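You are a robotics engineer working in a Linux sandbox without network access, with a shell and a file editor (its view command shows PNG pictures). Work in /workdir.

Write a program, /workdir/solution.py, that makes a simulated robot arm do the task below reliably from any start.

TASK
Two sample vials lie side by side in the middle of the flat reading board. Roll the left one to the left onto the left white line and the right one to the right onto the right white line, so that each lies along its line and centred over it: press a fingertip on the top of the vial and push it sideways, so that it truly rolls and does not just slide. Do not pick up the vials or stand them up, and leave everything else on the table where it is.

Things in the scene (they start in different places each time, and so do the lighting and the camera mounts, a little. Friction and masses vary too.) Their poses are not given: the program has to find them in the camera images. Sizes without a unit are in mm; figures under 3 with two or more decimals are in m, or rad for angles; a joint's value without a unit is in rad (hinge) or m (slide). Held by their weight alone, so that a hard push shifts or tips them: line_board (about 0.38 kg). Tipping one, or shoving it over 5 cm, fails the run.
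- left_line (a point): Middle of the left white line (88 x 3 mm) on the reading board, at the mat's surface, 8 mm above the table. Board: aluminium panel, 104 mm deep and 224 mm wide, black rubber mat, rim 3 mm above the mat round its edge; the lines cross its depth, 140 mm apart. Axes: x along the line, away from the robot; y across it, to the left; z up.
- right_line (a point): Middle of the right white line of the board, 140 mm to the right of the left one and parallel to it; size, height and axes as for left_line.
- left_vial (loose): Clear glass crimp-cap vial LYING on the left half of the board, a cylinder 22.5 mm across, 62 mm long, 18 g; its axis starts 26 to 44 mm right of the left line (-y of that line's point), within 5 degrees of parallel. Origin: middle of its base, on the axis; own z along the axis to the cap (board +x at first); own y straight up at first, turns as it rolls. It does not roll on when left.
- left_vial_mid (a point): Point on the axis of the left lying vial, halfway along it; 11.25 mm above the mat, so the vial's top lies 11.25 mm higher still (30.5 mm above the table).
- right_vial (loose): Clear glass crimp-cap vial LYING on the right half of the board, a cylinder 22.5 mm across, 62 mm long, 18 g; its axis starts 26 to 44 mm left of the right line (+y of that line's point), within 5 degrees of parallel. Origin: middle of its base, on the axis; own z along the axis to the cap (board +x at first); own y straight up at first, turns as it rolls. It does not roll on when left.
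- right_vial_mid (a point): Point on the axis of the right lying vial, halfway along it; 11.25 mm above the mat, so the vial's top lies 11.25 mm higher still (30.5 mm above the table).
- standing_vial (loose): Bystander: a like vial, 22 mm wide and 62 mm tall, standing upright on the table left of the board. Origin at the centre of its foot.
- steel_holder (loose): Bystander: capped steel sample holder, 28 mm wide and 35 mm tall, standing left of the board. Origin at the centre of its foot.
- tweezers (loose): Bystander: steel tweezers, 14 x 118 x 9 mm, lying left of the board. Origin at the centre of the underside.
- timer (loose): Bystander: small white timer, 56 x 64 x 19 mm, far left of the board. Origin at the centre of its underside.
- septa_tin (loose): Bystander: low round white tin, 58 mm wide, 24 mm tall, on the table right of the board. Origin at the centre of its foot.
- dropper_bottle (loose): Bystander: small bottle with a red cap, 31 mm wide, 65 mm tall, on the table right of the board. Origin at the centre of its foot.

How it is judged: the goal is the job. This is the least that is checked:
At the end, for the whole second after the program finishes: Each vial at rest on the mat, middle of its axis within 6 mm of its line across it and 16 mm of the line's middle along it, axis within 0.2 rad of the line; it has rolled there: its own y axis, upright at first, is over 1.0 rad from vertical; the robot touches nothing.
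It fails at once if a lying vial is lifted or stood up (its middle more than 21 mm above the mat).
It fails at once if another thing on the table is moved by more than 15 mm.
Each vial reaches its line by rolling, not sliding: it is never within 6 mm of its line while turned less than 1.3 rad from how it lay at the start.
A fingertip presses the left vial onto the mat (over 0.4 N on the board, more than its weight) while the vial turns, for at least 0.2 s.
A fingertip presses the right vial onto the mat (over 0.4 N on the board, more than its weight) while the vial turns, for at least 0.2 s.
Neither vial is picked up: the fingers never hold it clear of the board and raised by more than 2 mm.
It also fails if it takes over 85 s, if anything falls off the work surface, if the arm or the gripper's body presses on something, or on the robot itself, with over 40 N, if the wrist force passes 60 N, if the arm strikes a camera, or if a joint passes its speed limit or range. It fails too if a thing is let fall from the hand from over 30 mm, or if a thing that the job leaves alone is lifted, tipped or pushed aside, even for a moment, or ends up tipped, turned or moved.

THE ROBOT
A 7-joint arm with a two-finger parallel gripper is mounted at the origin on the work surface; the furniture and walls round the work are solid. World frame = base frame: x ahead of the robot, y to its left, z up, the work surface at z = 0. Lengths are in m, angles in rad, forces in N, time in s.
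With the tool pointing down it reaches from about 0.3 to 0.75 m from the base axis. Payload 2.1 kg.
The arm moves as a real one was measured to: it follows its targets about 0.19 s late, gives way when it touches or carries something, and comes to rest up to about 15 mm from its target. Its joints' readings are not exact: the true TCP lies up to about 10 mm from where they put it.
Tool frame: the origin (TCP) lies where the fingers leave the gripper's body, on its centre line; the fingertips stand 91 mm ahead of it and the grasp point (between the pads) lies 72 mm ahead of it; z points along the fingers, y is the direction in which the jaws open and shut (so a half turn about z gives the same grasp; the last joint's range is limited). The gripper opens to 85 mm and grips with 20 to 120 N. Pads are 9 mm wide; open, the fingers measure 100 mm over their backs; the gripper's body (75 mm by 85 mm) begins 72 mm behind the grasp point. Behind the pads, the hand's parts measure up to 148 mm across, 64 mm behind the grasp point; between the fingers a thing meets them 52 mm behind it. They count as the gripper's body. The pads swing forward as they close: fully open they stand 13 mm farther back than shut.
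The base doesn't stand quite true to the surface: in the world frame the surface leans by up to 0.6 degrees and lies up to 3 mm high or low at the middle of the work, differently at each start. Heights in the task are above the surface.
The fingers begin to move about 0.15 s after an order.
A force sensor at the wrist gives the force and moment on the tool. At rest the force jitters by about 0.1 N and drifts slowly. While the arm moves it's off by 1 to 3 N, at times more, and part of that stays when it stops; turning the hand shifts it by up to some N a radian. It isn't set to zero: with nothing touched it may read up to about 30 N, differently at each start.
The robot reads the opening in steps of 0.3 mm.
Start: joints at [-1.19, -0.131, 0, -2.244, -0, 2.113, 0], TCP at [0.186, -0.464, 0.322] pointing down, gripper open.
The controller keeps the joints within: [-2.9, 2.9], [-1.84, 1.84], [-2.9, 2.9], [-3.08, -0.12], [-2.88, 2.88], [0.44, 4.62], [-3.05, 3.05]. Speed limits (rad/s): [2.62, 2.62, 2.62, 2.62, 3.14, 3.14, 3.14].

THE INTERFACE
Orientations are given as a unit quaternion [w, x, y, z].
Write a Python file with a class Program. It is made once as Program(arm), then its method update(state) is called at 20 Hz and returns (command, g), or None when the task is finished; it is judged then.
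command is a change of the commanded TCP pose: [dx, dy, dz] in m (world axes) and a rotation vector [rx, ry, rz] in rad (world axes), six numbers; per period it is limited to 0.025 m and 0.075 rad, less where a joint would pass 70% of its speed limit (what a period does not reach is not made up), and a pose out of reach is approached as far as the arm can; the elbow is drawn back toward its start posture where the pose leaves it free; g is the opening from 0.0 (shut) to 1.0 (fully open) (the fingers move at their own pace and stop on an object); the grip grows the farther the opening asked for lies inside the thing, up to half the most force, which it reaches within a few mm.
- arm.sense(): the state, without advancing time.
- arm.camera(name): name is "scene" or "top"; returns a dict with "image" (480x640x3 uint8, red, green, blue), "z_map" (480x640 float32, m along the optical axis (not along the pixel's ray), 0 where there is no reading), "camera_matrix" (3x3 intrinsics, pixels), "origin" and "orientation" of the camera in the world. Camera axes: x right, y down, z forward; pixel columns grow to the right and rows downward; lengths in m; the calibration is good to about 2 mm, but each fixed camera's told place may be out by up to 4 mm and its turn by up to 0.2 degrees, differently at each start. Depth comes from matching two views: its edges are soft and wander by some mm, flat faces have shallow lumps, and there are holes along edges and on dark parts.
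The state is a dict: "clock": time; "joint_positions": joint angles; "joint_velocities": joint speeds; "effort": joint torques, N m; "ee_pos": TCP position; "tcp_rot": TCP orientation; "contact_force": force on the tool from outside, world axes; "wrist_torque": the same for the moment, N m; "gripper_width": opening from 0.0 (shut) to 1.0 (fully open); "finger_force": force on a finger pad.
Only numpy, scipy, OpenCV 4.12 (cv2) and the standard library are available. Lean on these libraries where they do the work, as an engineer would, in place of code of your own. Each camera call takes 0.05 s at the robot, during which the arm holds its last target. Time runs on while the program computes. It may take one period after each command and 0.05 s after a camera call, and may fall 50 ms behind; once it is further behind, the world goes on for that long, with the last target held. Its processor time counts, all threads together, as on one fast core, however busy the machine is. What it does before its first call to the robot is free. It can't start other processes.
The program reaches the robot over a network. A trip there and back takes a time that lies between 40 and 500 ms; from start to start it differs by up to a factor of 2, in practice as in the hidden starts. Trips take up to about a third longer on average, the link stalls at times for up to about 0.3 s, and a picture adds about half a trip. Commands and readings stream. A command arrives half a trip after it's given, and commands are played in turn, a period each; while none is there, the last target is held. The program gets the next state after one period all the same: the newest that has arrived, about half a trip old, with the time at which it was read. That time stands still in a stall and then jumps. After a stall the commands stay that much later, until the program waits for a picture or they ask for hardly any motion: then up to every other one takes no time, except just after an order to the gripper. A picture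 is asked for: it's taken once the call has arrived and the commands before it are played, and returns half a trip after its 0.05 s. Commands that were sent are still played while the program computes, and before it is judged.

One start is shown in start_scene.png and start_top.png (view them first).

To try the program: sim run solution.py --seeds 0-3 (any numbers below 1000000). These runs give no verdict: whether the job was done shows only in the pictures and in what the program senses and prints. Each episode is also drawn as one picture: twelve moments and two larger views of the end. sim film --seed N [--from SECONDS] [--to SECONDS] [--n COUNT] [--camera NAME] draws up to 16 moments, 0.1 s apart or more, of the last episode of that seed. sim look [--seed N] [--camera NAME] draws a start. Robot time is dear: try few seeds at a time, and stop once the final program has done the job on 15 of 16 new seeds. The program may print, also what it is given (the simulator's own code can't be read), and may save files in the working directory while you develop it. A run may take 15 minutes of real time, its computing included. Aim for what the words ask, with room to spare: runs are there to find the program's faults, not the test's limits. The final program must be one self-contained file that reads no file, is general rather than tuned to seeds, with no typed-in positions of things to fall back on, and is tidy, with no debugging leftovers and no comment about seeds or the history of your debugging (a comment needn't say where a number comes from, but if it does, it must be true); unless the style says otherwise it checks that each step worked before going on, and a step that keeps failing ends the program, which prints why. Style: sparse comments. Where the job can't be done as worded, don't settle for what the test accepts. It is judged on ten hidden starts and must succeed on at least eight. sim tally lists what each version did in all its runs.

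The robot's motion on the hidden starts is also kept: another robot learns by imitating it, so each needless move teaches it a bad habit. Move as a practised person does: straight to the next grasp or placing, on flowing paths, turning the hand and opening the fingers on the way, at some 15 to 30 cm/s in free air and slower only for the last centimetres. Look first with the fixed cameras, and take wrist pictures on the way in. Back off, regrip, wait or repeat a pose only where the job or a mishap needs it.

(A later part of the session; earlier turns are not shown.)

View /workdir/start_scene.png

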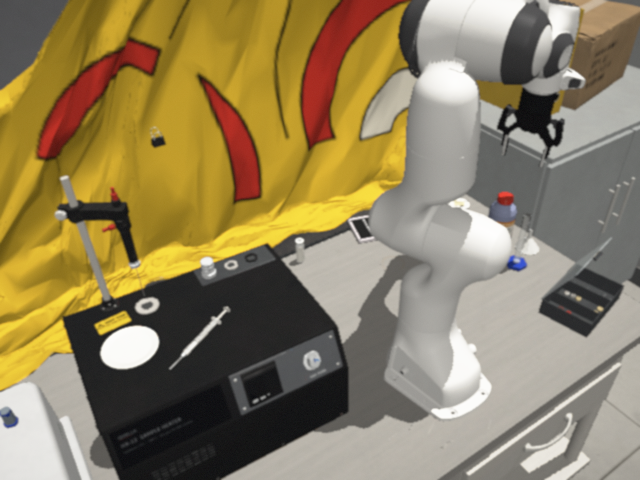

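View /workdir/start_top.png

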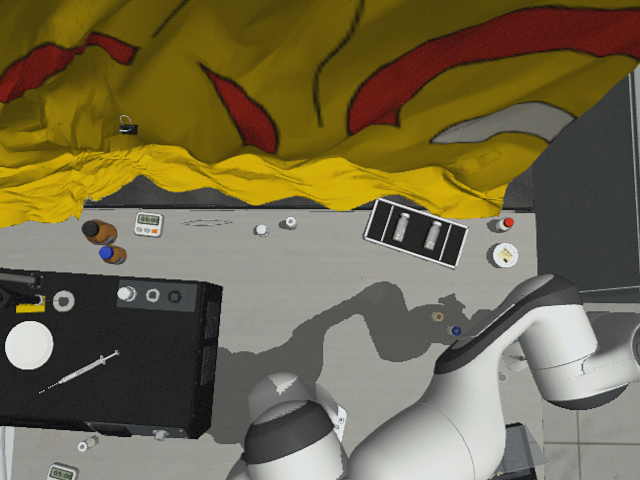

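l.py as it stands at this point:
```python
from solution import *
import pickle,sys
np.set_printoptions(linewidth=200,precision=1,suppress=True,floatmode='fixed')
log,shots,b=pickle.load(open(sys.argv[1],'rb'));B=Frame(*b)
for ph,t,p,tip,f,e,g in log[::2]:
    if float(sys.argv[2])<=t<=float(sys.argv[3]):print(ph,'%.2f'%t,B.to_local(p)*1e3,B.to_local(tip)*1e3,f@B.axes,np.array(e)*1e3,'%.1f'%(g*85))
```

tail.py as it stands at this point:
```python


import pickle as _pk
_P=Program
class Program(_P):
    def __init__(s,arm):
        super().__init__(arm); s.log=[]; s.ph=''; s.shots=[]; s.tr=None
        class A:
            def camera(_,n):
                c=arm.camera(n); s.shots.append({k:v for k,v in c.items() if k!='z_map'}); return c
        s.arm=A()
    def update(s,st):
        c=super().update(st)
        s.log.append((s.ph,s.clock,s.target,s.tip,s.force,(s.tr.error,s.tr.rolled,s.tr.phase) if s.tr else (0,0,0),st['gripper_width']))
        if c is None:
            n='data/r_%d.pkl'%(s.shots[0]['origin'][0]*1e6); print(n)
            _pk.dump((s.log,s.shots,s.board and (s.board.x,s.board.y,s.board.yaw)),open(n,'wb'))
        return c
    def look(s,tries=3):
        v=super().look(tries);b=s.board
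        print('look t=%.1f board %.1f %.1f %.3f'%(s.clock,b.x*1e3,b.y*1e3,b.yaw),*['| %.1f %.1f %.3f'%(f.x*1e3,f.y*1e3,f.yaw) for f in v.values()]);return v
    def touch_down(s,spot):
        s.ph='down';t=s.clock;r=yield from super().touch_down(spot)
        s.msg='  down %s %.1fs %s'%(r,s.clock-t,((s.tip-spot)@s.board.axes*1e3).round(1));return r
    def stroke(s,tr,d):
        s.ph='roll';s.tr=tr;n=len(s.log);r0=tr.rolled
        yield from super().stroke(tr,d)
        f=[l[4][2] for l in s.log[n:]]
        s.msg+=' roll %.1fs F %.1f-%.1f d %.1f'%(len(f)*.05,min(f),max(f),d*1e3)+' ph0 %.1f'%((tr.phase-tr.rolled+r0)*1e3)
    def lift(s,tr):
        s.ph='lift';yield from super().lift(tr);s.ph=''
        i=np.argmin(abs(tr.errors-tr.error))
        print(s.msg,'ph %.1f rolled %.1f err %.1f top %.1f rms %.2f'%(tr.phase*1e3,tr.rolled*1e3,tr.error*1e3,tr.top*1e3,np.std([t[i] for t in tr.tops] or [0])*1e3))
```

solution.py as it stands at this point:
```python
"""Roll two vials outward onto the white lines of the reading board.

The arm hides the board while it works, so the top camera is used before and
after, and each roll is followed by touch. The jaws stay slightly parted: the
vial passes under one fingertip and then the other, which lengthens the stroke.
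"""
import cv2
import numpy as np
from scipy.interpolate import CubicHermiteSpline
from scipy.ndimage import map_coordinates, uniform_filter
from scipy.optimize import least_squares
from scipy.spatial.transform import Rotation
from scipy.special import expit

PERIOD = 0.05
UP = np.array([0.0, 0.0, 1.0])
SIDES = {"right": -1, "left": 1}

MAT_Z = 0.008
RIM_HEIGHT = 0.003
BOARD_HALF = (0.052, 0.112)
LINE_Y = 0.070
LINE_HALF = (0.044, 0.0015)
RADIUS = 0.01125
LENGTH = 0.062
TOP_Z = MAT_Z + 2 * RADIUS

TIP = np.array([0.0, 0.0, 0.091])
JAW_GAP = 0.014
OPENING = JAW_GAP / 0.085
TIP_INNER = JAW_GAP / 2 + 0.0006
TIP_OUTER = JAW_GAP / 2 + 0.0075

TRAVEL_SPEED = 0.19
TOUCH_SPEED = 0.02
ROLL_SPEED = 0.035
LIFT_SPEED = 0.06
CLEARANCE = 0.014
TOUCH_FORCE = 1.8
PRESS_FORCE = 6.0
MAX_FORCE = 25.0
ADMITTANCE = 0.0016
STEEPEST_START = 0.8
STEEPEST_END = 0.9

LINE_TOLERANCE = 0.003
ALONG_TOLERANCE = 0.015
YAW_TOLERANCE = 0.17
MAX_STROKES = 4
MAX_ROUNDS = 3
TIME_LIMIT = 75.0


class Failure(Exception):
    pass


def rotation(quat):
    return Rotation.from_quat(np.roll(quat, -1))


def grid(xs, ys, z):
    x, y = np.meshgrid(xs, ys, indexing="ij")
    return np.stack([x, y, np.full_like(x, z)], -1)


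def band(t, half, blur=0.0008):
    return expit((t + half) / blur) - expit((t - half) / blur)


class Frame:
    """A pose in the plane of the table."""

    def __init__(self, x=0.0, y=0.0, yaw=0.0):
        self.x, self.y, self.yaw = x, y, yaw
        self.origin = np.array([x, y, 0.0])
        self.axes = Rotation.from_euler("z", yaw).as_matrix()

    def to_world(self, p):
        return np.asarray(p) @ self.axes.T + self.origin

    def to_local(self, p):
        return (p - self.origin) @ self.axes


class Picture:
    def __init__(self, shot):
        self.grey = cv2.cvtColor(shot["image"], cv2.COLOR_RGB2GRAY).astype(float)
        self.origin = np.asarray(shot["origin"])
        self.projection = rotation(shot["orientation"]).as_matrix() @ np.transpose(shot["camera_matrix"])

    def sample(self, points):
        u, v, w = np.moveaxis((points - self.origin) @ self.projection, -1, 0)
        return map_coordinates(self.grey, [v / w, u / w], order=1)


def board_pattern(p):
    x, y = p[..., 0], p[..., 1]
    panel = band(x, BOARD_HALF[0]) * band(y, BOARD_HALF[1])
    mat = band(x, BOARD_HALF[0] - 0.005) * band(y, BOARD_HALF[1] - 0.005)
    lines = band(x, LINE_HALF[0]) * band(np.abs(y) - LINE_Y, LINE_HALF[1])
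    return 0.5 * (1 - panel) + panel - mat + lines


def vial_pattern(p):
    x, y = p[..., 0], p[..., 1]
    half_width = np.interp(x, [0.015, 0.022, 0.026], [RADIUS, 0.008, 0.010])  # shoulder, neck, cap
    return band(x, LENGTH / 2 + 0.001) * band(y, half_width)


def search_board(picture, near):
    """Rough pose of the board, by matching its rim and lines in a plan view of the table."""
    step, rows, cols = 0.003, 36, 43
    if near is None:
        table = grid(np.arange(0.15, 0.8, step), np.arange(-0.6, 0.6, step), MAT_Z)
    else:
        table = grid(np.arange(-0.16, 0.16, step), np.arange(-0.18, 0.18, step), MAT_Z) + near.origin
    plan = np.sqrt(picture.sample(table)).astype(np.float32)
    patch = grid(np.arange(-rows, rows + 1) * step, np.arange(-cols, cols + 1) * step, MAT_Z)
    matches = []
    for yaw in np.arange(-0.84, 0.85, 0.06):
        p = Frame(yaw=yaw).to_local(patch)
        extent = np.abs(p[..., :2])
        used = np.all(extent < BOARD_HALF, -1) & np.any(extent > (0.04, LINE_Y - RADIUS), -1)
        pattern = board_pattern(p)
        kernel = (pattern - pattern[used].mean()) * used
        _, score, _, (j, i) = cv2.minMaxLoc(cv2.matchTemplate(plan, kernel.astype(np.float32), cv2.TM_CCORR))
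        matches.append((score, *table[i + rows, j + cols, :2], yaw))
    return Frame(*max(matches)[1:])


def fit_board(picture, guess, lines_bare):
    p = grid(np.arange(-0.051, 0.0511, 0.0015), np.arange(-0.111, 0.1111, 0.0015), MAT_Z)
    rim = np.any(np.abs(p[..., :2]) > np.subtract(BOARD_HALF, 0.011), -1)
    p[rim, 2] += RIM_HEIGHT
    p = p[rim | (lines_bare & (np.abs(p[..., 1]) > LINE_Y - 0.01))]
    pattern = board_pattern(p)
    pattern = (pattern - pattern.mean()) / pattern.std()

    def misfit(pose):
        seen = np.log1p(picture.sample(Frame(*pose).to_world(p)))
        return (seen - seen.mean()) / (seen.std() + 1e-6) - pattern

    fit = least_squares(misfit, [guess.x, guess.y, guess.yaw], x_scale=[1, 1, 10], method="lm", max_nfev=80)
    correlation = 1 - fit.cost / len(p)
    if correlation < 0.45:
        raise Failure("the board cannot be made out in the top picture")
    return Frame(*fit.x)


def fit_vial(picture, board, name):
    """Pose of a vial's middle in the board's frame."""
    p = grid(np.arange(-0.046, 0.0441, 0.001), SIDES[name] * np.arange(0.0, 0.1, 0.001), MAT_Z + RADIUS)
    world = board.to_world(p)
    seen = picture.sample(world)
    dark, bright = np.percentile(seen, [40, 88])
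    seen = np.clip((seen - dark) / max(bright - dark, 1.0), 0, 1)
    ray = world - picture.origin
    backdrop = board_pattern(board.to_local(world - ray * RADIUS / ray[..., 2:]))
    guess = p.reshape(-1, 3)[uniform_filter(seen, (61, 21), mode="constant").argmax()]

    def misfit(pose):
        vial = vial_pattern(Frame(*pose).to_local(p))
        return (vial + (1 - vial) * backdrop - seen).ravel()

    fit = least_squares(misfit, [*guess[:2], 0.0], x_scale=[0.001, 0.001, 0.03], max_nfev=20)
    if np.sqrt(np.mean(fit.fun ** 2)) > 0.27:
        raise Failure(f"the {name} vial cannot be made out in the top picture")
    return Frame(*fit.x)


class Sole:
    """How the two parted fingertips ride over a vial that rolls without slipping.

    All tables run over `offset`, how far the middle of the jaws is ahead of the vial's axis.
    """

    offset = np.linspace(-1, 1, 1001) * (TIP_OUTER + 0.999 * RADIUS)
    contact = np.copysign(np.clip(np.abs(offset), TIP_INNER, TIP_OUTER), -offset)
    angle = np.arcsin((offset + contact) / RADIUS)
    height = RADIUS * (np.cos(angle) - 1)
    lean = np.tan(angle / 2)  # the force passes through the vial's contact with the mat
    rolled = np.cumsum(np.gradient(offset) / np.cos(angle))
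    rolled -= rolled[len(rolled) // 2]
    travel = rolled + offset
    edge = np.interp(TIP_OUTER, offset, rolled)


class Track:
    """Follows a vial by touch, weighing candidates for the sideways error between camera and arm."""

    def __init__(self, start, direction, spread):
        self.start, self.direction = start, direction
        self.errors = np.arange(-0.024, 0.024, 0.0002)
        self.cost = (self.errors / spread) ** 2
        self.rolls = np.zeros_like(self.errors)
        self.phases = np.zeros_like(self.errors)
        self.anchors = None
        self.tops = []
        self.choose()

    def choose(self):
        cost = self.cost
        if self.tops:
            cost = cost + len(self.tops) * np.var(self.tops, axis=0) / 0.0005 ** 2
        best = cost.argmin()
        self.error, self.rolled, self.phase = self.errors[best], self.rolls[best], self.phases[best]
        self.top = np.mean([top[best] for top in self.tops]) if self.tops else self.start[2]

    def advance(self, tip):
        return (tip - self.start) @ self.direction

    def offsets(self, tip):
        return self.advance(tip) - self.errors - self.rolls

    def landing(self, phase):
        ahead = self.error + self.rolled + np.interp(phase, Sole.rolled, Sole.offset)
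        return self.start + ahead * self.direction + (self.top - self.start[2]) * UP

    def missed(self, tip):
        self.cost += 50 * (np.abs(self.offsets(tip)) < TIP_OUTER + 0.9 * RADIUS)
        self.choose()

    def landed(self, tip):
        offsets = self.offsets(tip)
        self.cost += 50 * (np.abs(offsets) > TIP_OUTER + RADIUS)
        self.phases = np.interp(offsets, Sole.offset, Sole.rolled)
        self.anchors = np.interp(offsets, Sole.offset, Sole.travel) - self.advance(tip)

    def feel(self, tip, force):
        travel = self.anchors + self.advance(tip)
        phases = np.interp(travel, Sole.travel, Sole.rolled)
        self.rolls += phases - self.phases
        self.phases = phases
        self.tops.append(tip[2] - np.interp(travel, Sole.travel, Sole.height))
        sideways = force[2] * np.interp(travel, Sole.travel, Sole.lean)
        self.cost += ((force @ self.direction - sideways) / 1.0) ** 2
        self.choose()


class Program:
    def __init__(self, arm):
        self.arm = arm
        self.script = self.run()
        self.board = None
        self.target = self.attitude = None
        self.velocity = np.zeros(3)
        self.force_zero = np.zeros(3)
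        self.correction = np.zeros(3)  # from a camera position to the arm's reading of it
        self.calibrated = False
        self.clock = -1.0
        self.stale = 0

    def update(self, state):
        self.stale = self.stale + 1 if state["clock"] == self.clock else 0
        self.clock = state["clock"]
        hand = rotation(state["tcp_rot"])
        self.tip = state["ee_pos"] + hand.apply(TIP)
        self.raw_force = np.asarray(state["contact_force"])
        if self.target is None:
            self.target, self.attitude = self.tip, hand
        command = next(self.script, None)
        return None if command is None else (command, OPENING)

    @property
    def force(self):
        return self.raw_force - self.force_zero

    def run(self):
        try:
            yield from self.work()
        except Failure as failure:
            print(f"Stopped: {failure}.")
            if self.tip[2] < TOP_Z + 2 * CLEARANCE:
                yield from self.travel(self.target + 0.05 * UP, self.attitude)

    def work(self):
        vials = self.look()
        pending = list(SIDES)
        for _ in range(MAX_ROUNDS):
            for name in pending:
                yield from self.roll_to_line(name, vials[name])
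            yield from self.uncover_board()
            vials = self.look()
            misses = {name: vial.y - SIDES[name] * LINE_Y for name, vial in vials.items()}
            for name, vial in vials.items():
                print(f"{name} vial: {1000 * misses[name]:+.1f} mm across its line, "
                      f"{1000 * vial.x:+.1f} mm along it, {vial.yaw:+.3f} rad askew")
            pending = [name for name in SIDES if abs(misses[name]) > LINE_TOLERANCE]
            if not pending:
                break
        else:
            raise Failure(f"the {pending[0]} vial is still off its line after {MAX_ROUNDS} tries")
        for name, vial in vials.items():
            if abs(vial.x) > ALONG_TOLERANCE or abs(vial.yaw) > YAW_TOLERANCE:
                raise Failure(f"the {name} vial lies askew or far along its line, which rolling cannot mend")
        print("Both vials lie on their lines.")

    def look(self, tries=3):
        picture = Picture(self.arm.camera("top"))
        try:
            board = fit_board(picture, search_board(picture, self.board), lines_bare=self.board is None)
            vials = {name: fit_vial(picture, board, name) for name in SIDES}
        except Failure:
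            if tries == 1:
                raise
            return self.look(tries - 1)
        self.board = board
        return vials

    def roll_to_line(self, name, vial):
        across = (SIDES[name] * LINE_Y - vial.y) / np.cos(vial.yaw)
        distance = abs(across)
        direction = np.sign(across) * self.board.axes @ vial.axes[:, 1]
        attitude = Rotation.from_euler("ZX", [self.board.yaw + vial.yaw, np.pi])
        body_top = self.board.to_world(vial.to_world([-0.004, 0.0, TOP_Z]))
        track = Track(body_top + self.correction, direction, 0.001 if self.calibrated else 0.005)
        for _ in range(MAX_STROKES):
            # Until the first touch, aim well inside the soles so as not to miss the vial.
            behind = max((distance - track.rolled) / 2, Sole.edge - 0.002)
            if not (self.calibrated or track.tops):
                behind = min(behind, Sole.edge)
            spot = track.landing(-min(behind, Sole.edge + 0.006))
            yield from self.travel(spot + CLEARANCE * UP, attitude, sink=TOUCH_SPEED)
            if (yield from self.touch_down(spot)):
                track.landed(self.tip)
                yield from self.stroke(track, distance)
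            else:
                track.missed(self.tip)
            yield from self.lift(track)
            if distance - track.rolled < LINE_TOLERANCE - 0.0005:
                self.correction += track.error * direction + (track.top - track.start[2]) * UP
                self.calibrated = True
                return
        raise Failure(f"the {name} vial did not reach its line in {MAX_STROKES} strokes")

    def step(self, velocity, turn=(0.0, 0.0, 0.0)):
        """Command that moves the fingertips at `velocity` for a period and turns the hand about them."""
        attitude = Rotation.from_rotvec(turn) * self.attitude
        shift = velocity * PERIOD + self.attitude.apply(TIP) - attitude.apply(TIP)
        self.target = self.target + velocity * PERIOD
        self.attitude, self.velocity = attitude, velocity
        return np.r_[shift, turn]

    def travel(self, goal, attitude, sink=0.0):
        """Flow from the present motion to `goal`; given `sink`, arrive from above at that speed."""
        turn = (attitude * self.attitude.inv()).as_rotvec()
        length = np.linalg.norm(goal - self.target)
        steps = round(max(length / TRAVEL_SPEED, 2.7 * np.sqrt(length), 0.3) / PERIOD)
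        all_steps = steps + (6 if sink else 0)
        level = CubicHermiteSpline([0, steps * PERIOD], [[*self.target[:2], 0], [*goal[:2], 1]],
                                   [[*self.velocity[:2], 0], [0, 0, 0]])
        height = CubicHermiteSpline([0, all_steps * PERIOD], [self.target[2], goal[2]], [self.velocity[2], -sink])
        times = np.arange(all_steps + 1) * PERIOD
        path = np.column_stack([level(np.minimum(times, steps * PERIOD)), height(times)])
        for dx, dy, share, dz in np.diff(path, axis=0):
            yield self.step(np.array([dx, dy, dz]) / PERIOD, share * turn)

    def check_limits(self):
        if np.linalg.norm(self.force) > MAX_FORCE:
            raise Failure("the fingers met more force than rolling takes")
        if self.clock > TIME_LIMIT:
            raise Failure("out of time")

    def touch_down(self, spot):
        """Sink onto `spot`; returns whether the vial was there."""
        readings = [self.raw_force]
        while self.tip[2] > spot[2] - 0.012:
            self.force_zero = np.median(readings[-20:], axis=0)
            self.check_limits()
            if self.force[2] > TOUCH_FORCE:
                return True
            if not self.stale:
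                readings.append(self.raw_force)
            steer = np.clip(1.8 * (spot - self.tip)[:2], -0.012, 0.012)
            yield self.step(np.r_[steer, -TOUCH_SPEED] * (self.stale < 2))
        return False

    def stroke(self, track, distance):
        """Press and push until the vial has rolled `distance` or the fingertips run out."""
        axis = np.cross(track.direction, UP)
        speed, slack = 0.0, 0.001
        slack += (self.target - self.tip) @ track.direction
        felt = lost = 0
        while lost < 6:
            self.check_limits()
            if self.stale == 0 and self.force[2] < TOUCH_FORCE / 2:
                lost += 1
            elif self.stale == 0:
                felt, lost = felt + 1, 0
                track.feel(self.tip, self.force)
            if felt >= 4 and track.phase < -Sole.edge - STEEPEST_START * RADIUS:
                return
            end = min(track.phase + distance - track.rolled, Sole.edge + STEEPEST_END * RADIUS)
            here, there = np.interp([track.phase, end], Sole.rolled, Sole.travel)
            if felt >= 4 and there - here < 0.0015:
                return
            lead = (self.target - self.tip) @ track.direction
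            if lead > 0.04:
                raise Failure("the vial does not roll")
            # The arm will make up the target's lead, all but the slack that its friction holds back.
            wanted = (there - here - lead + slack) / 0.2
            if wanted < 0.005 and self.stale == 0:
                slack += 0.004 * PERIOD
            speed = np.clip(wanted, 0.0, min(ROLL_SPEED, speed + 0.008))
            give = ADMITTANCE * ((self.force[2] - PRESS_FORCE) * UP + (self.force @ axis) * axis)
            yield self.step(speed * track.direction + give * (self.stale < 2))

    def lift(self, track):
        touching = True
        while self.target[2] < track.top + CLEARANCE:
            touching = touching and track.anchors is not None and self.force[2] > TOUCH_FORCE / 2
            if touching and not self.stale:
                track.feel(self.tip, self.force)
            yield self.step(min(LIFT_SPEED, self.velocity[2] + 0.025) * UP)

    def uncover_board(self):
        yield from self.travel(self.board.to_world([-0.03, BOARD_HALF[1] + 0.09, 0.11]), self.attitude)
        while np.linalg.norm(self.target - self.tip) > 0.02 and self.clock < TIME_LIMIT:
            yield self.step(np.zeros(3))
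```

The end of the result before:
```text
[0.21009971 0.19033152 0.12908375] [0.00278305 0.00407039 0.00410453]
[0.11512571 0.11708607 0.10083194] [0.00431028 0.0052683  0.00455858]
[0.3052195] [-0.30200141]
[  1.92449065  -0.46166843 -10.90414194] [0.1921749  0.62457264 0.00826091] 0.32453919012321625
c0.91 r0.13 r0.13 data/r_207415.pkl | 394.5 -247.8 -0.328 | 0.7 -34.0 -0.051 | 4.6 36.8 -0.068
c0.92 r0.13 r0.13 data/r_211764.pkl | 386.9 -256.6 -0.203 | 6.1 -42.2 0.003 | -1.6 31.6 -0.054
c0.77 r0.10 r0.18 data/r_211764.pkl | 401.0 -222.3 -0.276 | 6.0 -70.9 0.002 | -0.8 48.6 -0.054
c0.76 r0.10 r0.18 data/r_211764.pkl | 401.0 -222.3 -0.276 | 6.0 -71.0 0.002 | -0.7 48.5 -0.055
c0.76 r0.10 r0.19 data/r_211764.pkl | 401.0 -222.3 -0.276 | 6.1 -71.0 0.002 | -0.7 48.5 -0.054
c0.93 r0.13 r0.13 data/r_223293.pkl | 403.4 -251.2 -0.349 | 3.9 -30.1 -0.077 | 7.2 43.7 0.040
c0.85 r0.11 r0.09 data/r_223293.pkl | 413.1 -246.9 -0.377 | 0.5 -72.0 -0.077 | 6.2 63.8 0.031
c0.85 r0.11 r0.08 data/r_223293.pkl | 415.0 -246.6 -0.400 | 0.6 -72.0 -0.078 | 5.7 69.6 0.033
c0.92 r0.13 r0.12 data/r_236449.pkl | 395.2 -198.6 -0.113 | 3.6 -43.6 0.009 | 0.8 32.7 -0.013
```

```bash
cd /workdir; python3 - <<'E'
s=open('solution.py').read()
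def rep(a,b):
    global s
    assert s.count(a)==1,a
    s=s.replace(a,b)
def between(a,b,new):
    global s
    i=s.index(a);j=s.index(b,i);s=s[:i]+new+s[j:]
rep('''stroke.
"""''','''stroke.
The board slips easily, so the press is light and steep contacts are avoided.
"""''')
rep("JAW_GAP = 0.014","SENSOR_TO_TIP = 0.305\nJAW_GAP = 0.009")
between("TOUCH_SPEED =","LINE_TOL",'''SINK_SPEED = 0.025
TOUCH_SPEED = 0.008
ROLL_SPEED = 0.02
LIFT_SPEED = 0.06
LAG = 0.33
CLEARANCE = 0.014

TOUCH_FORCE = 1.1
PRESS_FORCE = 2.5
MAX_FORCE = 20.0
PRESS_ADMITTANCE = 0.0022
AXIAL_ADMITTANCE = 0.005
STEEPEST_START = 0.6
EASY_END = 0.55
STEEPEST_END = 0.9

''')
rep("    lean = np.tan(angle / 2)  # the force passes through the vial's contact with the mat\n",
"    # Side force felt per unit of press; the force passes through the vial's contact with the mat.\n    lean = np.tan(angle / 2) + contact / SENSOR_TO_TIP\n")
rep("- sideways) / 1.0) ** 2","- sideways) / 0.25) ** 2")
rep("        self.force_zero = np.zeros(3)\n","        self.wrench_zero = np.zeros(6)\n")
rep('''        self.raw_force = np.asarray(state["contact_force"])
''','''        self.pointing = hand.apply(UP)
        self.wrench = np.r_[state["contact_force"], state["wrist_torque"]]
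''')
rep('''        return self.raw_force - self.force_zero
''','''        """Force on the fingertips; across the fingers it comes from the moment, which is less noisy."""
        force, moment = np.split(self.wrench - self.wrench_zero, 2)
        return (force @ self.pointing) * self.pointing + np.cross(moment, self.pointing) / SENSOR_TO_TIP
''')
rep("[-0.004, 0.0, TOP_Z]","[-0.002, 0.0, TOP_Z]")
rep("0.001 if self.calibrated else","0.002 if self.calibrated else")
between("            # Until the first touch","                track.landed",'''            # Until the first touch, aim well inside the fingertips and feel for the vial from higher up.
            known = self.calibrated or bool(track.tops)
            behind = distance - track.rolled - 2 * Sole.edge - EASY_END * RADIUS
            spot = track.landing(-Sole.edge - np.clip(behind, -0.004, 0.002 if known else -0.002))
            yield from self.travel(spot + CLEARANCE * UP, attitude, sink=SINK_SPEED)
            if (yield from self.touch_down(spot, margin=0.0 if known else 0.004)):
''')
between("    def touch_down","    def lift",'''    def touch_down(self, spot, margin):
        """Sink onto `spot`, slowly from `margin` above it; returns whether the vial was there."""
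        readings = [self.wrench]
        while self.tip[2] > spot[2] - 0.013:
            self.wrench_zero = np.median(readings[-24:], axis=0)
            self.check_limits()
            if self.force[2] > TOUCH_FORCE and len(readings) > 8:
                return True
            if not self.stale:
                readings.append(self.wrench)
            steer = np.clip(1.4 * (spot - self.tip)[:2], -0.008, 0.008) * (len(readings) > 4)
            sink = np.interp(self.target[2] - spot[2] - margin, [0.0, 0.004], [TOUCH_SPEED, SINK_SPEED])
            yield self.step(np.r_[steer, -sink] * (self.stale < 2))
        return False

    def stroke(self, track, distance):
        """Press and push until the vial has rolled `distance` or the fingertips run out."""
        axis = np.cross(track.direction, UP)
        speed, slack = 0.0, 0.001
        felt = lost = 0
        while lost < 12:
            self.check_limits()
            force = self.force
            if not self.stale and force[2] < TOUCH_FORCE / 2:
                lost += 1
            elif not self.stale:
                felt, lost = felt + 1, 0
                track.feel(self.tip, force)
            end = track.phase + distance - track.rolled
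            if end < Sole.edge + STEEPEST_END * RADIUS + 0.001:
                end = min(end, Sole.edge + STEEPEST_END * RADIUS)
            else:
                end = min(end - 0.006, Sole.edge + EASY_END * RADIUS)
            here, there = np.interp([track.phase, end], Sole.rolled, Sole.travel)
            too_steep = track.phase < -Sole.edge - STEEPEST_START * RADIUS
            if felt >= 4 and (too_steep or there - here < 0.0015):
                return
            lead = (self.target - self.tip) @ track.direction
            if lead > 0.025:
                raise Failure("the vial does not roll")
            # The arm will make up the target's lead, all but the slack that its friction holds back.
            wanted = (there - here - lead + slack) / 0.15
            if wanted < 0.008 and not self.stale:
                slack += 0.004 * PERIOD
            ease = np.interp(-force @ track.direction, [0.9, 1.3], [1.0, 0.3]) * (1.0 if lost < 2 else 0.3)
            speed = np.clip(wanted, 0.0, min(ease * ROLL_SPEED, speed + 0.006))
            slope = np.interp(here + LAG * speed, Sole.travel, Sole.slope)
            give = PRESS_ADMITTANCE * (force[2] - PRESS_FORCE) * UP + AXIAL_ADMITTANCE * (force @ axis) * axis
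            yield self.step((speed * (track.direction + slope * UP) + give) * (self.stale < 3))

''')
rep("    edge = np.interp","    slope = np.gradient(height, travel)\n    edge = np.interp")
open('solution.py','w').write(s)
s=open('tail.py').read()
rep("s,spot):","s,spot,margin):");rep("touch_down(spot)","touch_down(spot,margin)")
rep("        s.msg+=' roll","        s.msg+=' mu %.2f'%max(np.hypot(*l[4][:2])/(3.9+l[4][2]) for l in s.log[n:])\n        s.msg+=' roll")
open('tail.py','w').write(s)
E
cat solution.py tail.py > dev.py; sim run dev.py --seeds 1-3;python3 l.py data/r_211764.pkl 2.5 19
```

```text
seed 1: ran (19.95 s, 0.08 s of it while the program computed)
  peaks (forces smoothed over 0.04 s; joint_speed as a share of its limit): {'wrist_N': 6.6, 'joint_speed': 0.14}
  printed:
    look t=0.0 board 395.2 -198.6 -0.113 | 3.6 -43.6 0.009 | 0.8 32.7 -0.013
      down True 1.4s [-2.   1.   0.6] mu 0.19 roll 0.2s F 1.5-2.3 d 26.4 ph0 -19.5 ph -19.8 rolled 0.8 err 10.6 top 34.0 rms 0.06
      down True 1.2s [-2.3  1.  -0.1] mu 0.18 roll 2.9s F 1.2-3.7 d 26.4 ph0 -9.2 ph 16.7 rolled 26.7 err 10.6 top 33.8 rms 0.15
      down True 1.3s [-1.1  0.2 -1.6] mu 0.19 roll 5.0s F 0.1-6.8 d 37.3 ph0 -17.6 ph 22.1 rolled 39.7 err 3.4 top 33.2 rms 0.23
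    look t=18.4 board 398.4 -197.6 -0.124 | 4.0 -71.5 0.009 | 0.4 71.4 0.009
    right vial: -1.5 mm across its line, +4.0 mm along it, +0.009 rad askew
    left vial: +1.4 mm across its line, +0.4 mm along it, +0.009 rad askew
    Both vials lie on their lines.
    data/r_236449.pkl
seed 2: ran (18.71 s, 0.15 s of it while the program computed)
  peaks (forces smoothed over 0.04 s; joint_speed as a share of its limit): {'wrist_N': 8.16, 'joint_speed': 0.13}
  printed:
    look t=0.0 board 394.5 -247.8 -0.328 | 0.7 -34.0 -0.051 | 4.6 36.8 -0.068
      down True 1.6s [-2.1  0.3 -0.6] mu 0.24 roll 4.0s F 0.3-6.6 d 36.1 ph0 -18.0 ph 18.2 rolled 36.2 err 7.4 top 31.3 rms 0.27
      down True 1.3s [-1.5 -0.1 -0.6] mu 0.25 roll 4.5s F 0.0-7.9 d 33.2 ph0 -17.4 ph 14.5 rolled 31.8 err 2.8 top 31.9 rms 0.33
    look t=17.0 board 396.4 -246.7 -0.334 | -3.6 -71.4 -0.060 | 4.0 70.3 -0.051
    right vial: -1.4 mm across its line, -3.6 mm along it, -0.060 rad askew
    left vial: +0.3 mm across its line, +4.0 mm along it, -0.051 rad askew
    Both vials lie on their lines.
    data/r_207415.pkl
seed 3: ran (21.37 s, 0.17 s of it while the program computed)
  peaks (forces smoothed over 0.04 s; joint_speed as a share of its limit): {'wrist_N': 7.16, 'joint_speed': 0.13}
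  printed:
    look t=0.0 board 386.9 -256.6 -0.203 | 6.1 -42.2 0.003 | -1.6 31.6 -0.054
      down True 1.5s [-2.1  0.6  0.1] mu 0.21 roll 2.9s F 1.3-4.0 d 27.8 ph0 -12.4 ph 15.5 rolled 28.0 err 2.4 top 30.5 rms 0.19
      down True 1.4s [-1.3  0.1 -1.2] mu 0.23 roll 4.7s F -0.2-7.0 d 38.5 ph0 -17.1 ph 18.2 rolled 35.3 err 2.8 top 30.5 rms 0.32
      down True 1.1s [-3.3 -0.2  0.2] mu 0.22 roll 1.8s F 1.1-5.4 d 38.5 ph0 -8.6 ph -5.6 rolled 38.4 err 2.8 top 30.6 rms 0.27
    look t=19.8 board 390.2 -255.8 -0.229 | 6.2 -70.8 0.002 | -1.0 71.4 -0.033
    right vial: -0.8 mm across its line, +6.2 mm along it, +0.002 rad askew
    left vial: +1.4 mm across its line, -1.0 mm along it, -0.033 rad askew
    Both vials lie on their lines.
    data/r_211764.pkl
seed 1 drawn, picture: /workdir/pics/film_15_1.png
seed 2 drawn, picture: /workdir/pics/film_15_2.png
seed 3 drawn, picture: /workdir/pics/film_15_3.png
3 run
down 2.59 [  2.9 -35.8  34.8] [ -0.6 -31.1  41.8] [-0.0 -0.0 -0.2] [0.0 0.0 0.0] 9.0
down 2.69 [  3.2 -36.2  33.9] [ -0.4 -31.3  39.9] [-0.0  0.0 -0.2] [0.0 0.0 0.0] 9.0
down 2.79 [  3.6 -36.6  33.1] [ -0.4 -31.5  38.1] [0.0 0.0 0.2] [0.0 0.0 0.0] 9.0
down 2.88 [  3.9 -37.0  32.3] [ -0.5 -31.7  36.7] [0.0 0.0 0.3] [0.0 0.0 0.0] 9.0
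down 2.99 [  4.2 -37.3  31.5] [ -0.6 -32.1  35.5] [0.0 0.0 0.2] [0.0 0.0 0.0] 9.0
down 3.09 [  4.6 -37.5  30.7] [ -0.7 -32.4  34.6] [-0.0  0.0  0.0] [0.0 0.0 0.0] 9.0
down 3.19 [  5.0 -37.8  29.9] [ -0.8 -32.8  33.9] [-0.0  0.0 -0.0] [0.0 0.0 0.0] 9.0
down 3.29 [  5.3 -37.9  29.1] [ -0.8 -33.0  33.1] [-0.0  0.0  0.0] [0.0 0.0 0.0] 9.0
down 3.39 [  5.7 -38.1  28.3] [ -0.8 -33.2  32.4] [-0.0 -0.0  0.0] [0.0 0.0 0.0] 9.0
down 3.49 [  6.1 -38.2  27.5] [ -0.7 -33.4  31.6] [-0.0  0.0  0.3] [0.0 0.0 0.0] 9.0
down 3.59 [  6.4 -38.3  26.7] [ -0.4 -33.6  30.9] [-0.1  0.0  0.3] [0.0 0.0 0.0] 9.0
roll 3.69 [  5.8 -39.2  26.7] [ -0.2 -34.0  30.6] [-1.3  0.1  2.4] [  4.6   0.1 -14.6] 9.0
roll 3.79 [  5.4 -41.2  26.6] [ -0.2 -34.5  30.7] [-0.9  0.1  1.9] [  4.6   0.4 -14.3] 9.0
roll 3.89 [  5.1 -43.2  26.5] [ -0.2 -35.0  30.7] [-0.7  0.1  1.9] [  4.8   0.6 -14.3] 9.0
roll 3.99 [  4.9 -45.2  26.3] [ -0.3 -36.0  30.8] [-0.4  0.1  1.5] [  5.0   1.1 -14.0] 9.0
roll 4.09 [  4.8 -47.2  26.2] [ -0.3 -37.8  30.8] [-0.2  0.1  2.0] [  5.0   2.0 -13.1] 9.0
roll 4.19 [  4.8 -49.2  26.0] [ -0.3 -40.1  30.7] [-0.1  0.1  1.5] [  5.0   3.2 -11.9] 9.0
roll 4.28 [  4.8 -51.2  25.8] [ -0.2 -42.3  30.7] [-0.1  0.1  1.8] [  4.8   4.3 -10.6] 9.0
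roll 4.39 [  4.8 -53.2  25.7] [ -0.2 -44.8  30.7] [-0.2  0.1  2.1] [ 4.8  5.5 -9.3] 9.0
roll 4.49 [  4.7 -55.2  25.6] [ -0.1 -47.0  30.7] [-0.2  0.1  2.4] [ 4.8  6.7 -8.2] 9.0
roll 4.59 [  4.7 -57.2  25.4] [ -0.1 -49.2  30.6] [-0.2 -0.0  2.3] [ 4.6  7.7 -6.9] 9.0
roll 4.69 [  4.7 -59.2  25.1] [ -0.1 -51.3  30.5] [-0.1 -0.0  2.0] [ 4.6  8.8 -5.9] 9.0
roll 4.79 [  4.7 -61.2  24.6] [ -0.0 -53.4  30.3] [-0.1 -0.1  1.7] [ 4.4  9.9 -4.6] 9.0
roll 4.89 [  4.7 -63.2  24.4] [ -0.0 -55.6  30.0] [-0.0 -0.1  1.6] [ 4.0 10.9 -3.1] 9.0
roll 4.99 [  4.8 -65.2  24.5] [  0.0 -57.6  29.6] [ 0.0 -0.2  1.3] [ 3.6 12.0 -1.7] 9.0
roll 5.09 [  4.5 -66.9  24.8] [  0.2 -59.6  29.4] [-1.1  1.1  4.0] [ 2.4 13.1  0.6] 9.0
roll 5.19 [  4.1 -68.9  25.1] [  0.2 -61.2  29.8] [-0.9  0.8  3.3] [ 2.4 13.9  1.4] 9.0
roll 5.28 [  3.8 -70.9  25.1] [  0.2 -62.7  30.0] [-0.6  0.6  2.3] [ 2.4 14.7  2.2] 9.0
roll 5.39 [  3.7 -72.9  25.1] [  0.2 -64.8  30.3] [-0.4  0.4  2.7] [ 2.4 15.7  3.3] 9.0
roll 5.49 [  3.6 -74.9  25.2] [  0.2 -66.9  30.4] [-0.3  0.3  2.4] [ 2.4 16.8  4.3] 9.0
roll 5.59 [  3.5 -76.9  25.2] [  0.3 -69.1  30.5] [-0.3  0.3  2.4] [ 2.4 17.9  5.4] 9.0
roll 5.69 [  3.4 -78.9  25.2] [  0.3 -71.3  30.5] [-0.3  0.3  2.7] [ 2.4 19.0  6.5] 9.0
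roll 5.79 [  3.3 -80.9  25.2] [  0.4 -73.3  30.5] [-0.4  0.3  2.7] [ 2.4 20.0  7.6] 9.0
roll 5.88 [  3.1 -82.9  25.3] [  0.4 -75.2  30.5] [-0.4  0.3  2.6] [ 2.4 20.9  8.5] 9.0
roll 5.99 [  3.0 -84.9  25.3] [  0.5 -77.3  30.5] [-0.4  0.3  2.6] [ 2.4 22.0  9.5] 9.0
roll 6.09 [  2.8 -86.9  25.2] [  0.5 -79.2  30.5] [-0.4  0.3  2.7] [ 2.4 22.9 10.5] 9.0
roll 6.19 [  2.7 -88.6  25.1] [  0.6 -81.2  30.4] [-0.4  0.2  2.9] [ 2.4 23.9 11.5] 9.0
roll 6.29 [  2.5 -89.3  25.1] [  0.6 -83.1  30.3] [-0.4  0.1  2.6] [ 2.4 24.9 12.4] 9.0
roll 6.38 [  2.4 -89.8  25.0] [  0.6 -85.0  30.2] [-0.2  0.1  2.4] [ 2.4 25.8 13.4] 9.0
roll 6.49 [  2.3 -90.3  25.0] [  0.6 -86.8  29.9] [-0.2 -0.0  2.4] [ 2.4 26.8 14.3] 9.0
lift 6.59 [  2.3 -90.3  28.6] [  0.7 -88.0  29.8] [-0.2 -0.1  2.8] [ 2.4 27.3 14.9] 9.0
lift 6.69 [  2.3 -90.3  34.6] [  0.7 -88.7  29.7] [-0.2 -0.1  2.5] [ 2.4 27.7 15.3] 9.0
lift 6.79 [  2.3 -90.3  40.6] [  0.8 -89.1  29.8] [-0.5 -0.0  1.4] [ 2.4 27.9 15.4] 9.0
lift 6.89 [  2.3 -90.3  46.6] [  1.0 -89.3  30.0] [-0.2  0.1  0.1] [ 2.4 28.0 15.5] 9.0
 6.99 [  1.9 -86.3  51.8] [  1.8 -89.7  31.0] [-0.0  0.1 -0.3] [ 2.4 28.0 15.5] 9.0
 7.09 [  0.9 -75.7  55.4] [  2.8 -90.3  33.5] [-0.0  0.1 -0.2] [ 2.4 28.0 15.5] 9.0
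 7.18 [ -0.6 -60.5  57.5] [  3.4 -90.8  37.5] [-0.0  0.1 -0.3] [ 2.4 28.0 15.5] 9.0
 7.29 [ -2.3 -42.8  58.5] [  3.8 -89.6  43.2] [-0.1 -0.1 -0.2] [ 2.4 28.0 15.5] 9.0
 7.32 [ -4.1 -24.6  58.4] [  4.1 -88.7  44.5] [-0.1 -0.2 -0.1] [ 2.4 28.0 15.5] 9.0
 7.49 [-5.7 -7.9 57.5] [  6.0 -69.8  50.5] [-0.0 -0.0  0.4] [ 2.4 28.0 15.5] 9.0
 7.59 [-7.0  5.2 55.8] [  5.6 -53.2  51.5] [0.0 0.0 0.1] [ 2.4 28.0 15.5] 9.0
 7.69 [-7.7 12.7 53.7] [  3.7 -36.0  51.6] [ 0.0  0.0 -0.2] [ 2.4 28.0 15.5] 9.0
 7.79 [-7.8 13.8 51.1] [  0.9 -18.4  51.2] [0.0 0.1 0.3] [ 2.4 28.0 15.5] 9.0
 7.89 [-7.8 13.8 48.5] [-1.9 -2.8 50.5] [0.1 0.3 0.8] [ 2.4 28.0 15.5] 9.0
 7.99 [-7.8 13.8 45.8] [-4.0  7.7 49.5] [0.0 0.4 0.1] [ 2.4 28.0 15.5] 9.0
down 8.09 [-7.8 13.8 43.2] [-5.7 12.0 48.0] [0.0 0.0 0.0] [ 2.4 28.0 15.5] 9.0
down 8.19 [-7.8 13.8 40.7] [-7.0 12.6 46.5] [-0.0 -0.2 -0.4] [ 2.4 28.0 15.5] 9.0
down 8.29 [-7.8 13.9 38.2] [-7.8 12.7 45.5] [ 0.0 -0.0 -0.0] [ 2.4 28.0 15.5] 9.0
down 8.39 [-7.8 14.1 35.7] [-8.4 12.7 44.6] [ 0.0 -0.0  0.2] [ 2.4 28.0 15.5] 9.0
down 8.49 [-7.6 14.2 33.2] [-9.0 12.5 43.5] [-0.0 -0.0 -0.2] [ 2.4 28.0 15.5] 9.0
down 8.59 [-7.4 14.4 31.5] [-9.4 12.3 41.7] [-0.0 -0.0 -0.1] [ 2.4 28.0 15.5] 9.0
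down 8.69 [-7.2 14.6 30.4] [-9.6 12.3 39.4] [-0.0 -0.0  0.1] [ 2.4 28.0 15.5] 9.0
down 8.79 [-6.9 14.8 29.6] [-9.6 12.4 36.9] [-0.0 -0.0  0.1] [ 2.4 28.0 15.5] 9.0
down 8.89 [-6.7 15.0 28.8] [-9.7 12.7 34.5] [-0.0 -0.0 -0.3] [ 2.4 28.0 15.5] 9.0
down 8.98 [-6.4 15.1 28.0] [-9.6 13.0 32.8] [ 0.0 -0.0 -0.2] [ 2.4 28.0 15.5] 9.0
down 9.09 [-6.2 15.2 27.2] [-9.6 13.4 31.5] [-0.0  0.0  0.0] [ 2.4 28.0 15.5] 9.0
down 9.19 [-5.9 15.2 26.4] [-9.4 13.6 30.7] [-0.0  0.0  0.1] [ 2.4 28.0 15.5] 9.0
down 9.29 [-5.7 15.2 25.6] [-9.3 13.8 30.1] [0.0 0.0 0.2] [ 2.4 28.0 15.5] 9.0
down 9.39 [-5.5 15.2 24.8] [-9.2 13.9 29.4] [-0.2 -0.1  0.9] [ 2.4 28.0 15.5] 9.0
roll 9.49 [-5.8 16.1 24.6] [-9.1 13.6 29.3] [-0.6 -0.2  1.5] [  0.6  -0.1 -14.9] 9.0
roll 9.59 [-6.0 18.0 24.4] [-9.1 13.3 29.3] [-0.6 -0.2  1.9] [  0.6  -0.3 -15.0] 9.0
roll 9.69 [-6.4 20.0 24.4] [-9.1 13.1 29.1] [-0.8 -0.3  2.3] [  1.0  -0.4 -15.6] 9.0
roll 9.79 [-6.8 22.0 24.4] [-9.1 13.2 29.1] [-1.1 -0.4  2.6] [  1.4  -0.3 -15.9] 9.0
roll 9.89 [-7.5 24.0 24.6] [-8.8 13.9 29.1] [-1.5 -0.6  3.7] [  1.8   0.1 -16.0] 9.0
roll 9.98 [-8.2 26.0 25.2] [-8.4 15.0 29.1] [-1.8 -0.8  4.9] [  2.2   0.6 -15.8] 9.0
roll 10.09 [-9.0 27.7 25.9] [-7.7 16.3 29.2] [-1.7 -1.0  6.2] [  2.6   1.3 -15.6] 9.0
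roll 10.19 [-9.9 28.9 27.0] [-7.1 17.5 29.3] [-1.9 -1.1  7.0] [  3.0   1.9 -15.4] 9.0
roll 10.28 [-10.8  30.7  27.9] [-6.6 18.8 29.5] [-1.9 -0.9  6.8] [  3.4   2.6 -15.2] 9.0
roll 10.39 [-11.6  32.7  28.7] [-6.5 20.6 29.8] [-1.4 -0.6  5.8] [  3.4   3.5 -14.3] 9.0
roll 10.49 [-11.9  34.7  29.3] [-6.5 22.5 30.2] [-0.6 -0.3  5.2] [  3.6   4.5 -13.5] 9.0
roll 10.59 [-11.9  36.7  29.7] [-6.5 24.7 30.4] [-0.1 -0.1  4.1] [  3.6   5.6 -12.4] 9.0
roll 10.69 [-11.7  38.7  30.0] [-6.4 27.1 30.5] [0.3 0.0 3.6] [  3.6   6.8 -11.2] 9.0
roll 10.79 [-11.4  40.7  30.1] [-6.3 29.4 30.5] [ 0.6 -0.0  3.0] [  3.6   8.0 -10.0] 9.0
roll 10.88 [-11.1  42.7  30.2] [-6.2 31.4 30.6] [0.6 0.0 3.0] [ 3.6  9.0 -9.0] 9.0
roll 10.99 [-10.7  44.7  30.3] [-6.0 33.6 30.6] [0.6 0.0 2.9] [ 3.6 10.1 -7.9] 9.0
roll 11.08 [-10.4  46.7  30.2] [-5.9 35.4 30.6] [0.5 0.0 2.6] [ 3.6 11.0 -7.0] 9.0
roll 11.19 [-10.1  48.7  30.1] [-5.8 37.6 30.6] [0.4 0.1 3.0] [ 3.6 12.0 -6.0] 9.0
roll 11.29 [-9.8 50.7 29.8] [-5.7 39.6 30.5] [0.4 0.2 2.5] [ 3.6 13.1 -4.9] 9.0
roll 11.39 [-9.6 52.7 29.4] [-5.6 41.7 30.4] [0.4 0.3 2.5] [ 3.6 14.1 -3.9] 9.0
roll 11.48 [-9.3 54.7 29.7] [-5.5 43.6 30.1] [0.4 0.3 2.0] [ 3.6 15.1 -2.9] 9.0
roll 11.59 [-9.0 56.7 29.9] [-5.5 46.0 29.8] [0.6 0.4 1.8] [ 3.6 16.3 -1.7] 9.0
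roll 11.69 [-9.0 58.7 30.3] [-5.3 47.9 29.6] [-0.5 -0.8  3.7] [ 2.8 17.3  0.2] 9.0
roll 11.79 [-9.0 60.7 30.5] [-5.3 48.9 29.9] [-0.0 -0.6  2.8] [ 2.8 17.8  0.7] 9.0
roll 11.89 [-9.1 62.7 30.7] [-5.2 50.3 30.1] [-0.5 -0.6  3.3] [ 2.8 18.5  1.4] 9.0
roll 11.99 [-9.3 64.7 30.9] [-5.1 52.0 30.3] [-0.3 -0.5  3.1] [ 2.8 19.4  2.3] 9.0
roll 12.09 [-9.3 66.7 31.0] [-5.0 54.1 30.6] [-0.1 -0.3  2.9] [ 2.8 20.5  3.4] 9.0
roll 12.19 [-9.3 68.7 31.1] [-4.9 56.5 30.7] [ 0.1 -0.2  3.1] [ 2.8 21.7  4.6] 9.0
roll 12.29 [-9.1 70.7 31.2] [-4.8 58.8 30.8] [ 0.3 -0.1  2.8] [ 2.8 22.8  5.7] 9.0
roll 12.39 [-8.9 72.7 31.2] [-4.7 61.1 30.8] [ 0.3 -0.1  2.8] [ 2.8 23.9  6.8] 9.0
roll 12.49 [-8.6 74.7 31.2] [-4.6 63.1 30.9] [ 0.4 -0.1  2.4] [ 2.8 25.0  7.9] 9.0
roll 12.59 [-8.4 76.7 31.1] [-4.5 65.1 30.9] [ 0.3 -0.1  2.0] [ 2.8 26.0  8.9] 9.0
roll 12.69 [-8.2 78.6 31.1] [-4.4 67.0 30.9] [ 0.3 -0.1  2.6] [ 2.8 26.9  9.8] 9.0
roll 12.79 [-8.0 80.6 31.0] [-4.3 69.0 30.8] [ 0.3 -0.0  2.8] [ 2.8 27.9 10.8] 9.0
roll 12.89 [-7.8 82.6 30.7] [-4.2 71.0 30.8] [0.2 0.0 2.1] [ 2.8 28.9 11.8] 9.0
roll 12.99 [-7.7 84.6 30.3] [-4.1 73.1 30.6] [0.3 0.1 2.1] [ 2.8 30.0 12.9] 9.0
roll 13.09 [-7.5 86.6 29.8] [-4.0 75.3 30.4] [0.3 0.2 2.2] [ 2.8 31.1 14.0] 9.0
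roll 13.19 [-7.2 88.5 29.2] [-4.0 77.4 30.2] [0.4 0.3 1.7] [ 2.8 32.1 15.0] 9.0
roll 13.29 [-7.0 89.4 28.7] [-3.9 79.5 29.9] [0.5 0.2 1.4] [ 2.8 33.2 16.1] 9.0
roll 13.39 [-6.6 90.0 28.3] [-3.9 81.6 29.6] [0.6 0.2 0.8] [ 2.8 34.3 17.2] 9.0
roll 13.49 [-6.4 90.5 27.7] [-4.1 83.6 29.2] [0.5 0.2 0.6] [ 2.8 35.3 18.2] 9.0
roll 13.59 [-6.1 91.3 26.9] [-4.7 85.1 28.7] [ 0.4  0.2 -0.2] [ 2.8 35.3 18.2] 9.0
roll 13.69 [-5.9 91.9 26.2] [-5.1 86.1 28.3] [0.3 0.2 0.5] [ 2.8 35.3 18.2] 9.0
roll 13.79 [-5.8 92.5 25.6] [-5.4 86.8 28.0] [0.3 0.1 0.5] [ 2.8 35.3 18.2] 9.0
roll 13.89 [-5.7 93.1 24.9] [-5.7 87.5 27.7] [0.1 0.1 0.1] [ 2.8 35.3 18.2] 9.0
roll 13.99 [-5.6 93.7 24.2] [-6.1 88.2 27.4] [0.0 0.0 0.2] [ 2.8 35.3 18.2] 9.0
roll 14.09 [-5.6 94.3 23.4] [-6.4 89.0 27.1] [ 0.0  0.1 -0.1] [ 2.8 35.3 18.2] 9.0
lift 14.18 [-5.6 94.3 26.4] [-6.6 89.7 26.8] [0.0 0.1 0.1] [ 2.8 35.3 18.2] 9.0
lift 14.29 [-5.6 94.3 32.4] [-6.7 90.5 26.4] [ 0.0  0.0 -0.2] [ 2.8 35.3 18.2] 9.0
lift 14.39 [-5.6 94.3 38.4] [-6.8 91.3 26.0] [-0.0  0.1 -0.2] [ 2.8 35.3 18.2] 9.0
lift 14.49 [-5.6 94.3 44.4] [-6.7 91.7 26.0] [-0.0  0.0 -0.1] [ 2.8 35.3 18.2] 9.0
 14.59 [-5.6 93.3 50.1] [-6.3 91.8 26.5] [-0.0  0.0 -0.3] [ 2.8 35.3 18.2] 9.0
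 14.69 [-5.8 86.4 53.7] [-4.6 91.5 29.0] [-0.0  0.0 -0.6] [ 2.8 35.3 18.2] 9.0
 14.79 [-6.1 76.1 55.2] [-3.1 91.1 33.3] [-0.0  0.0 -0.5] [ 2.8 35.3 18.2] 9.0
 14.89 [-6.4 65.7 55.0] [-2.5 90.2 38.9] [-0.0  0.2  0.0] [ 2.8 35.3 18.2] 9.0
 14.99 [-6.5 58.9 53.6] [-2.4 86.8 44.3] [-0.0  0.2 -0.1] [ 2.8 35.3 18.2] 9.0
 15.09 [-6.6 57.9 51.4] [-3.0 80.2 48.3] [-0.0  0.2  0.3] [ 2.8 35.3 18.2] 9.0
 15.19 [-6.6 57.9 48.6] [-4.1 71.4 50.0] [-0.1  0.1  0.6] [ 2.8 35.3 18.2] 9.0
 15.29 [-6.6 57.9 45.8] [-5.7 62.8 50.2] [-0.2 -0.1  0.0] [ 2.8 35.3 18.2] 9.0
down 15.39 [-6.6 57.9 43.3] [-6.8 57.8 50.2] [0.0 0.0 0.0] [ 2.8 35.3 18.2] 9.0
down 15.49 [-6.6 57.9 40.8] [-7.3 56.9 49.8] [ 0.0  0.2 -0.1] [ 2.8 35.3 18.2] 9.0
down 15.59 [-6.4 58.0 38.3] [-8.2 57.1 48.4] [ 0.1  0.1 -0.1] [ 2.8 35.3 18.2] 9.0
down 15.68 [-6.0 58.1 35.8] [-9.5 57.4 46.4] [0.1 0.0 0.1] [ 2.8 35.3 18.2] 9.0
down 15.78 [-5.4 58.1 33.3] [-11.0  57.7  43.9] [ 0.0  0.1 -0.0] [ 2.8 35.3 18.2] 9.0
down 15.89 [-4.7 58.1 31.5] [-12.0  58.0  41.3] [0.0 0.0 0.0] [ 2.8 35.3 18.2] 9.0
down 15.99 [-3.9 58.1 30.4] [-12.2  58.0  38.9] [ 0.1  0.1 -0.1] [ 2.8 35.3 18.2] 9.0
down 16.08 [-3.1 58.0 29.6] [-12.2  58.1  36.6] [-0.0 -0.0 -0.7] [ 2.8 35.3 18.2] 9.0
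down 16.19 [-2.3 58.0 28.8] [-12.1  58.1  34.2] [0.0 0.0 0.0] [ 2.8 35.3 18.2] 9.0
down 16.28 [-1.6 58.0 28.0] [-11.6  58.0  32.7] [ 0.0 -0.0  0.3] [ 2.8 35.3 18.2] 9.0
down 16.39 [-1.0 58.0 27.2] [-10.7  57.8  31.5] [0.0 0.0 0.2] [ 2.8 35.3 18.2] 9.0
roll 16.49 [-1.0 58.3 26.7] [-9.9 57.6 30.8] [-1.2  0.1  1.7] [ 2.8 35.3 -8.6] 9.0
roll 16.59 [-1.5 59.8 26.6] [-9.2 57.4 30.8] [-0.8  0.1  1.1] [ 2.8 35.3 -8.7] 9.0
roll 16.69 [-2.0 61.9 26.6] [-8.9 57.3 30.7] [-1.3  0.2  2.7] [ 2.8 35.2 -8.7] 9.0
roll 16.79 [-2.5 63.4 26.5] [-8.6 57.2 30.7] [-1.0  0.1  2.1] [ 2.8 35.2 -8.7] 9.0
roll 16.89 [-3.0 64.1 26.5] [-8.6 57.4 30.7] [-1.2 -0.1  2.2] [ 2.8 35.3 -8.7] 9.0
roll 16.99 [-3.6 64.6 26.5] [-8.4 58.0 30.7] [-1.2 -0.0  2.7] [ 2.8 35.6 -8.4] 9.0
roll 17.09 [-4.2 65.0 26.7] [-8.2 59.0 30.7] [-1.3  0.0  3.4] [ 2.8 36.1 -7.9] 9.0
roll 17.19 [-4.9 65.4 26.9] [-8.0 59.7 30.7] [-1.4  0.1  3.7] [ 2.8 36.4 -7.5] 9.0
roll 17.29 [-5.5 65.9 27.1] [-7.9 60.1 30.7] [-1.4  0.1  3.6] [ 2.8 36.6 -7.3] 9.0
roll 17.38 [-6.2 66.3 27.4] [-7.9 60.3 30.7] [-1.4  0.1  3.8] [ 2.8 36.7 -7.2] 9.0
roll 17.48 [-6.9 66.7 27.7] [-7.9 60.5 30.7] [-1.4  0.1  3.9] [ 2.8 36.8 -7.1] 9.0
roll 17.59 [-7.6 67.1 28.0] [-7.8 60.7 30.7] [-1.4  0.1  3.8] [ 2.8 36.9 -7.0] 9.0
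roll 17.69 [-8.3 67.6 28.3] [-7.8 60.9 30.7] [-1.4  0.1  4.1] [ 2.8 37.0 -6.9] 9.0
roll 17.79 [-9.1 68.0 28.7] [-7.7 61.1 30.7] [-1.5  0.1  4.1] [ 2.8 37.2 -6.8] 9.0
roll 17.89 [-9.8 68.4 29.1] [-7.7 61.4 30.7] [-1.5  0.1  4.6] [ 2.8 37.3 -6.7] 9.0
roll 17.99 [-10.5  68.8  29.6] [-7.7 61.6 30.7] [-1.5  0.1  5.0] [ 2.8 37.4 -6.6] 9.0
roll 18.09 [-11.3  69.2  30.2] [-7.7 61.8 30.6] [-1.5  0.1  5.4] [ 2.8 37.5 -6.5] 9.0
roll 18.19 [-11.7  69.7  30.7] [-7.7 62.0 30.7] [-0.8  0.0  4.3] [ 2.8 37.6 -6.3] 9.0
lift 18.29 [-11.9  69.9  32.3] [-7.8 62.4 30.7] [-0.3  0.0  3.9] [ 2.8 37.8 -6.1] 9.0
lift 18.39 [-11.9  69.9  37.9] [-7.8 62.9 30.7] [0.2 0.0 3.1] [ 2.8 38.0 -5.9] 9.0
lift 18.49 [-11.9  69.9  43.9] [-7.8 63.4 30.8] [ 0.4 -0.0  2.7] [ 2.8 38.3 -5.7] 9.0
 18.59 [-12.0  70.7  50.1] [-7.7 63.7 31.0] [ 0.3 -0.0  0.4] [ 2.8 38.4 -5.6] 9.0
 18.69 [-13.3  77.1  57.0] [-7.9 63.9 31.8] [-0.1  0.0 -0.6] [ 2.8 38.4 -5.6] 9.0
 18.79 [-15.6  88.4  64.7] [-7.0 63.7 34.4] [-0.0 -0.0 -0.5] [ 2.8 38.4 -5.6] 9.0
 18.89 [-18.7 103.5  72.6] [-6.4 64.0 39.2] [-0.0 -0.1 -0.3] [ 2.8 38.4 -5.6] 9.0
 18.99 [-22.2 121.0  80.6] [-6.3 67.2 45.5] [-0.0 -0.2 -0.3] [ 2.8 38.4 -5.6] 9.0
```

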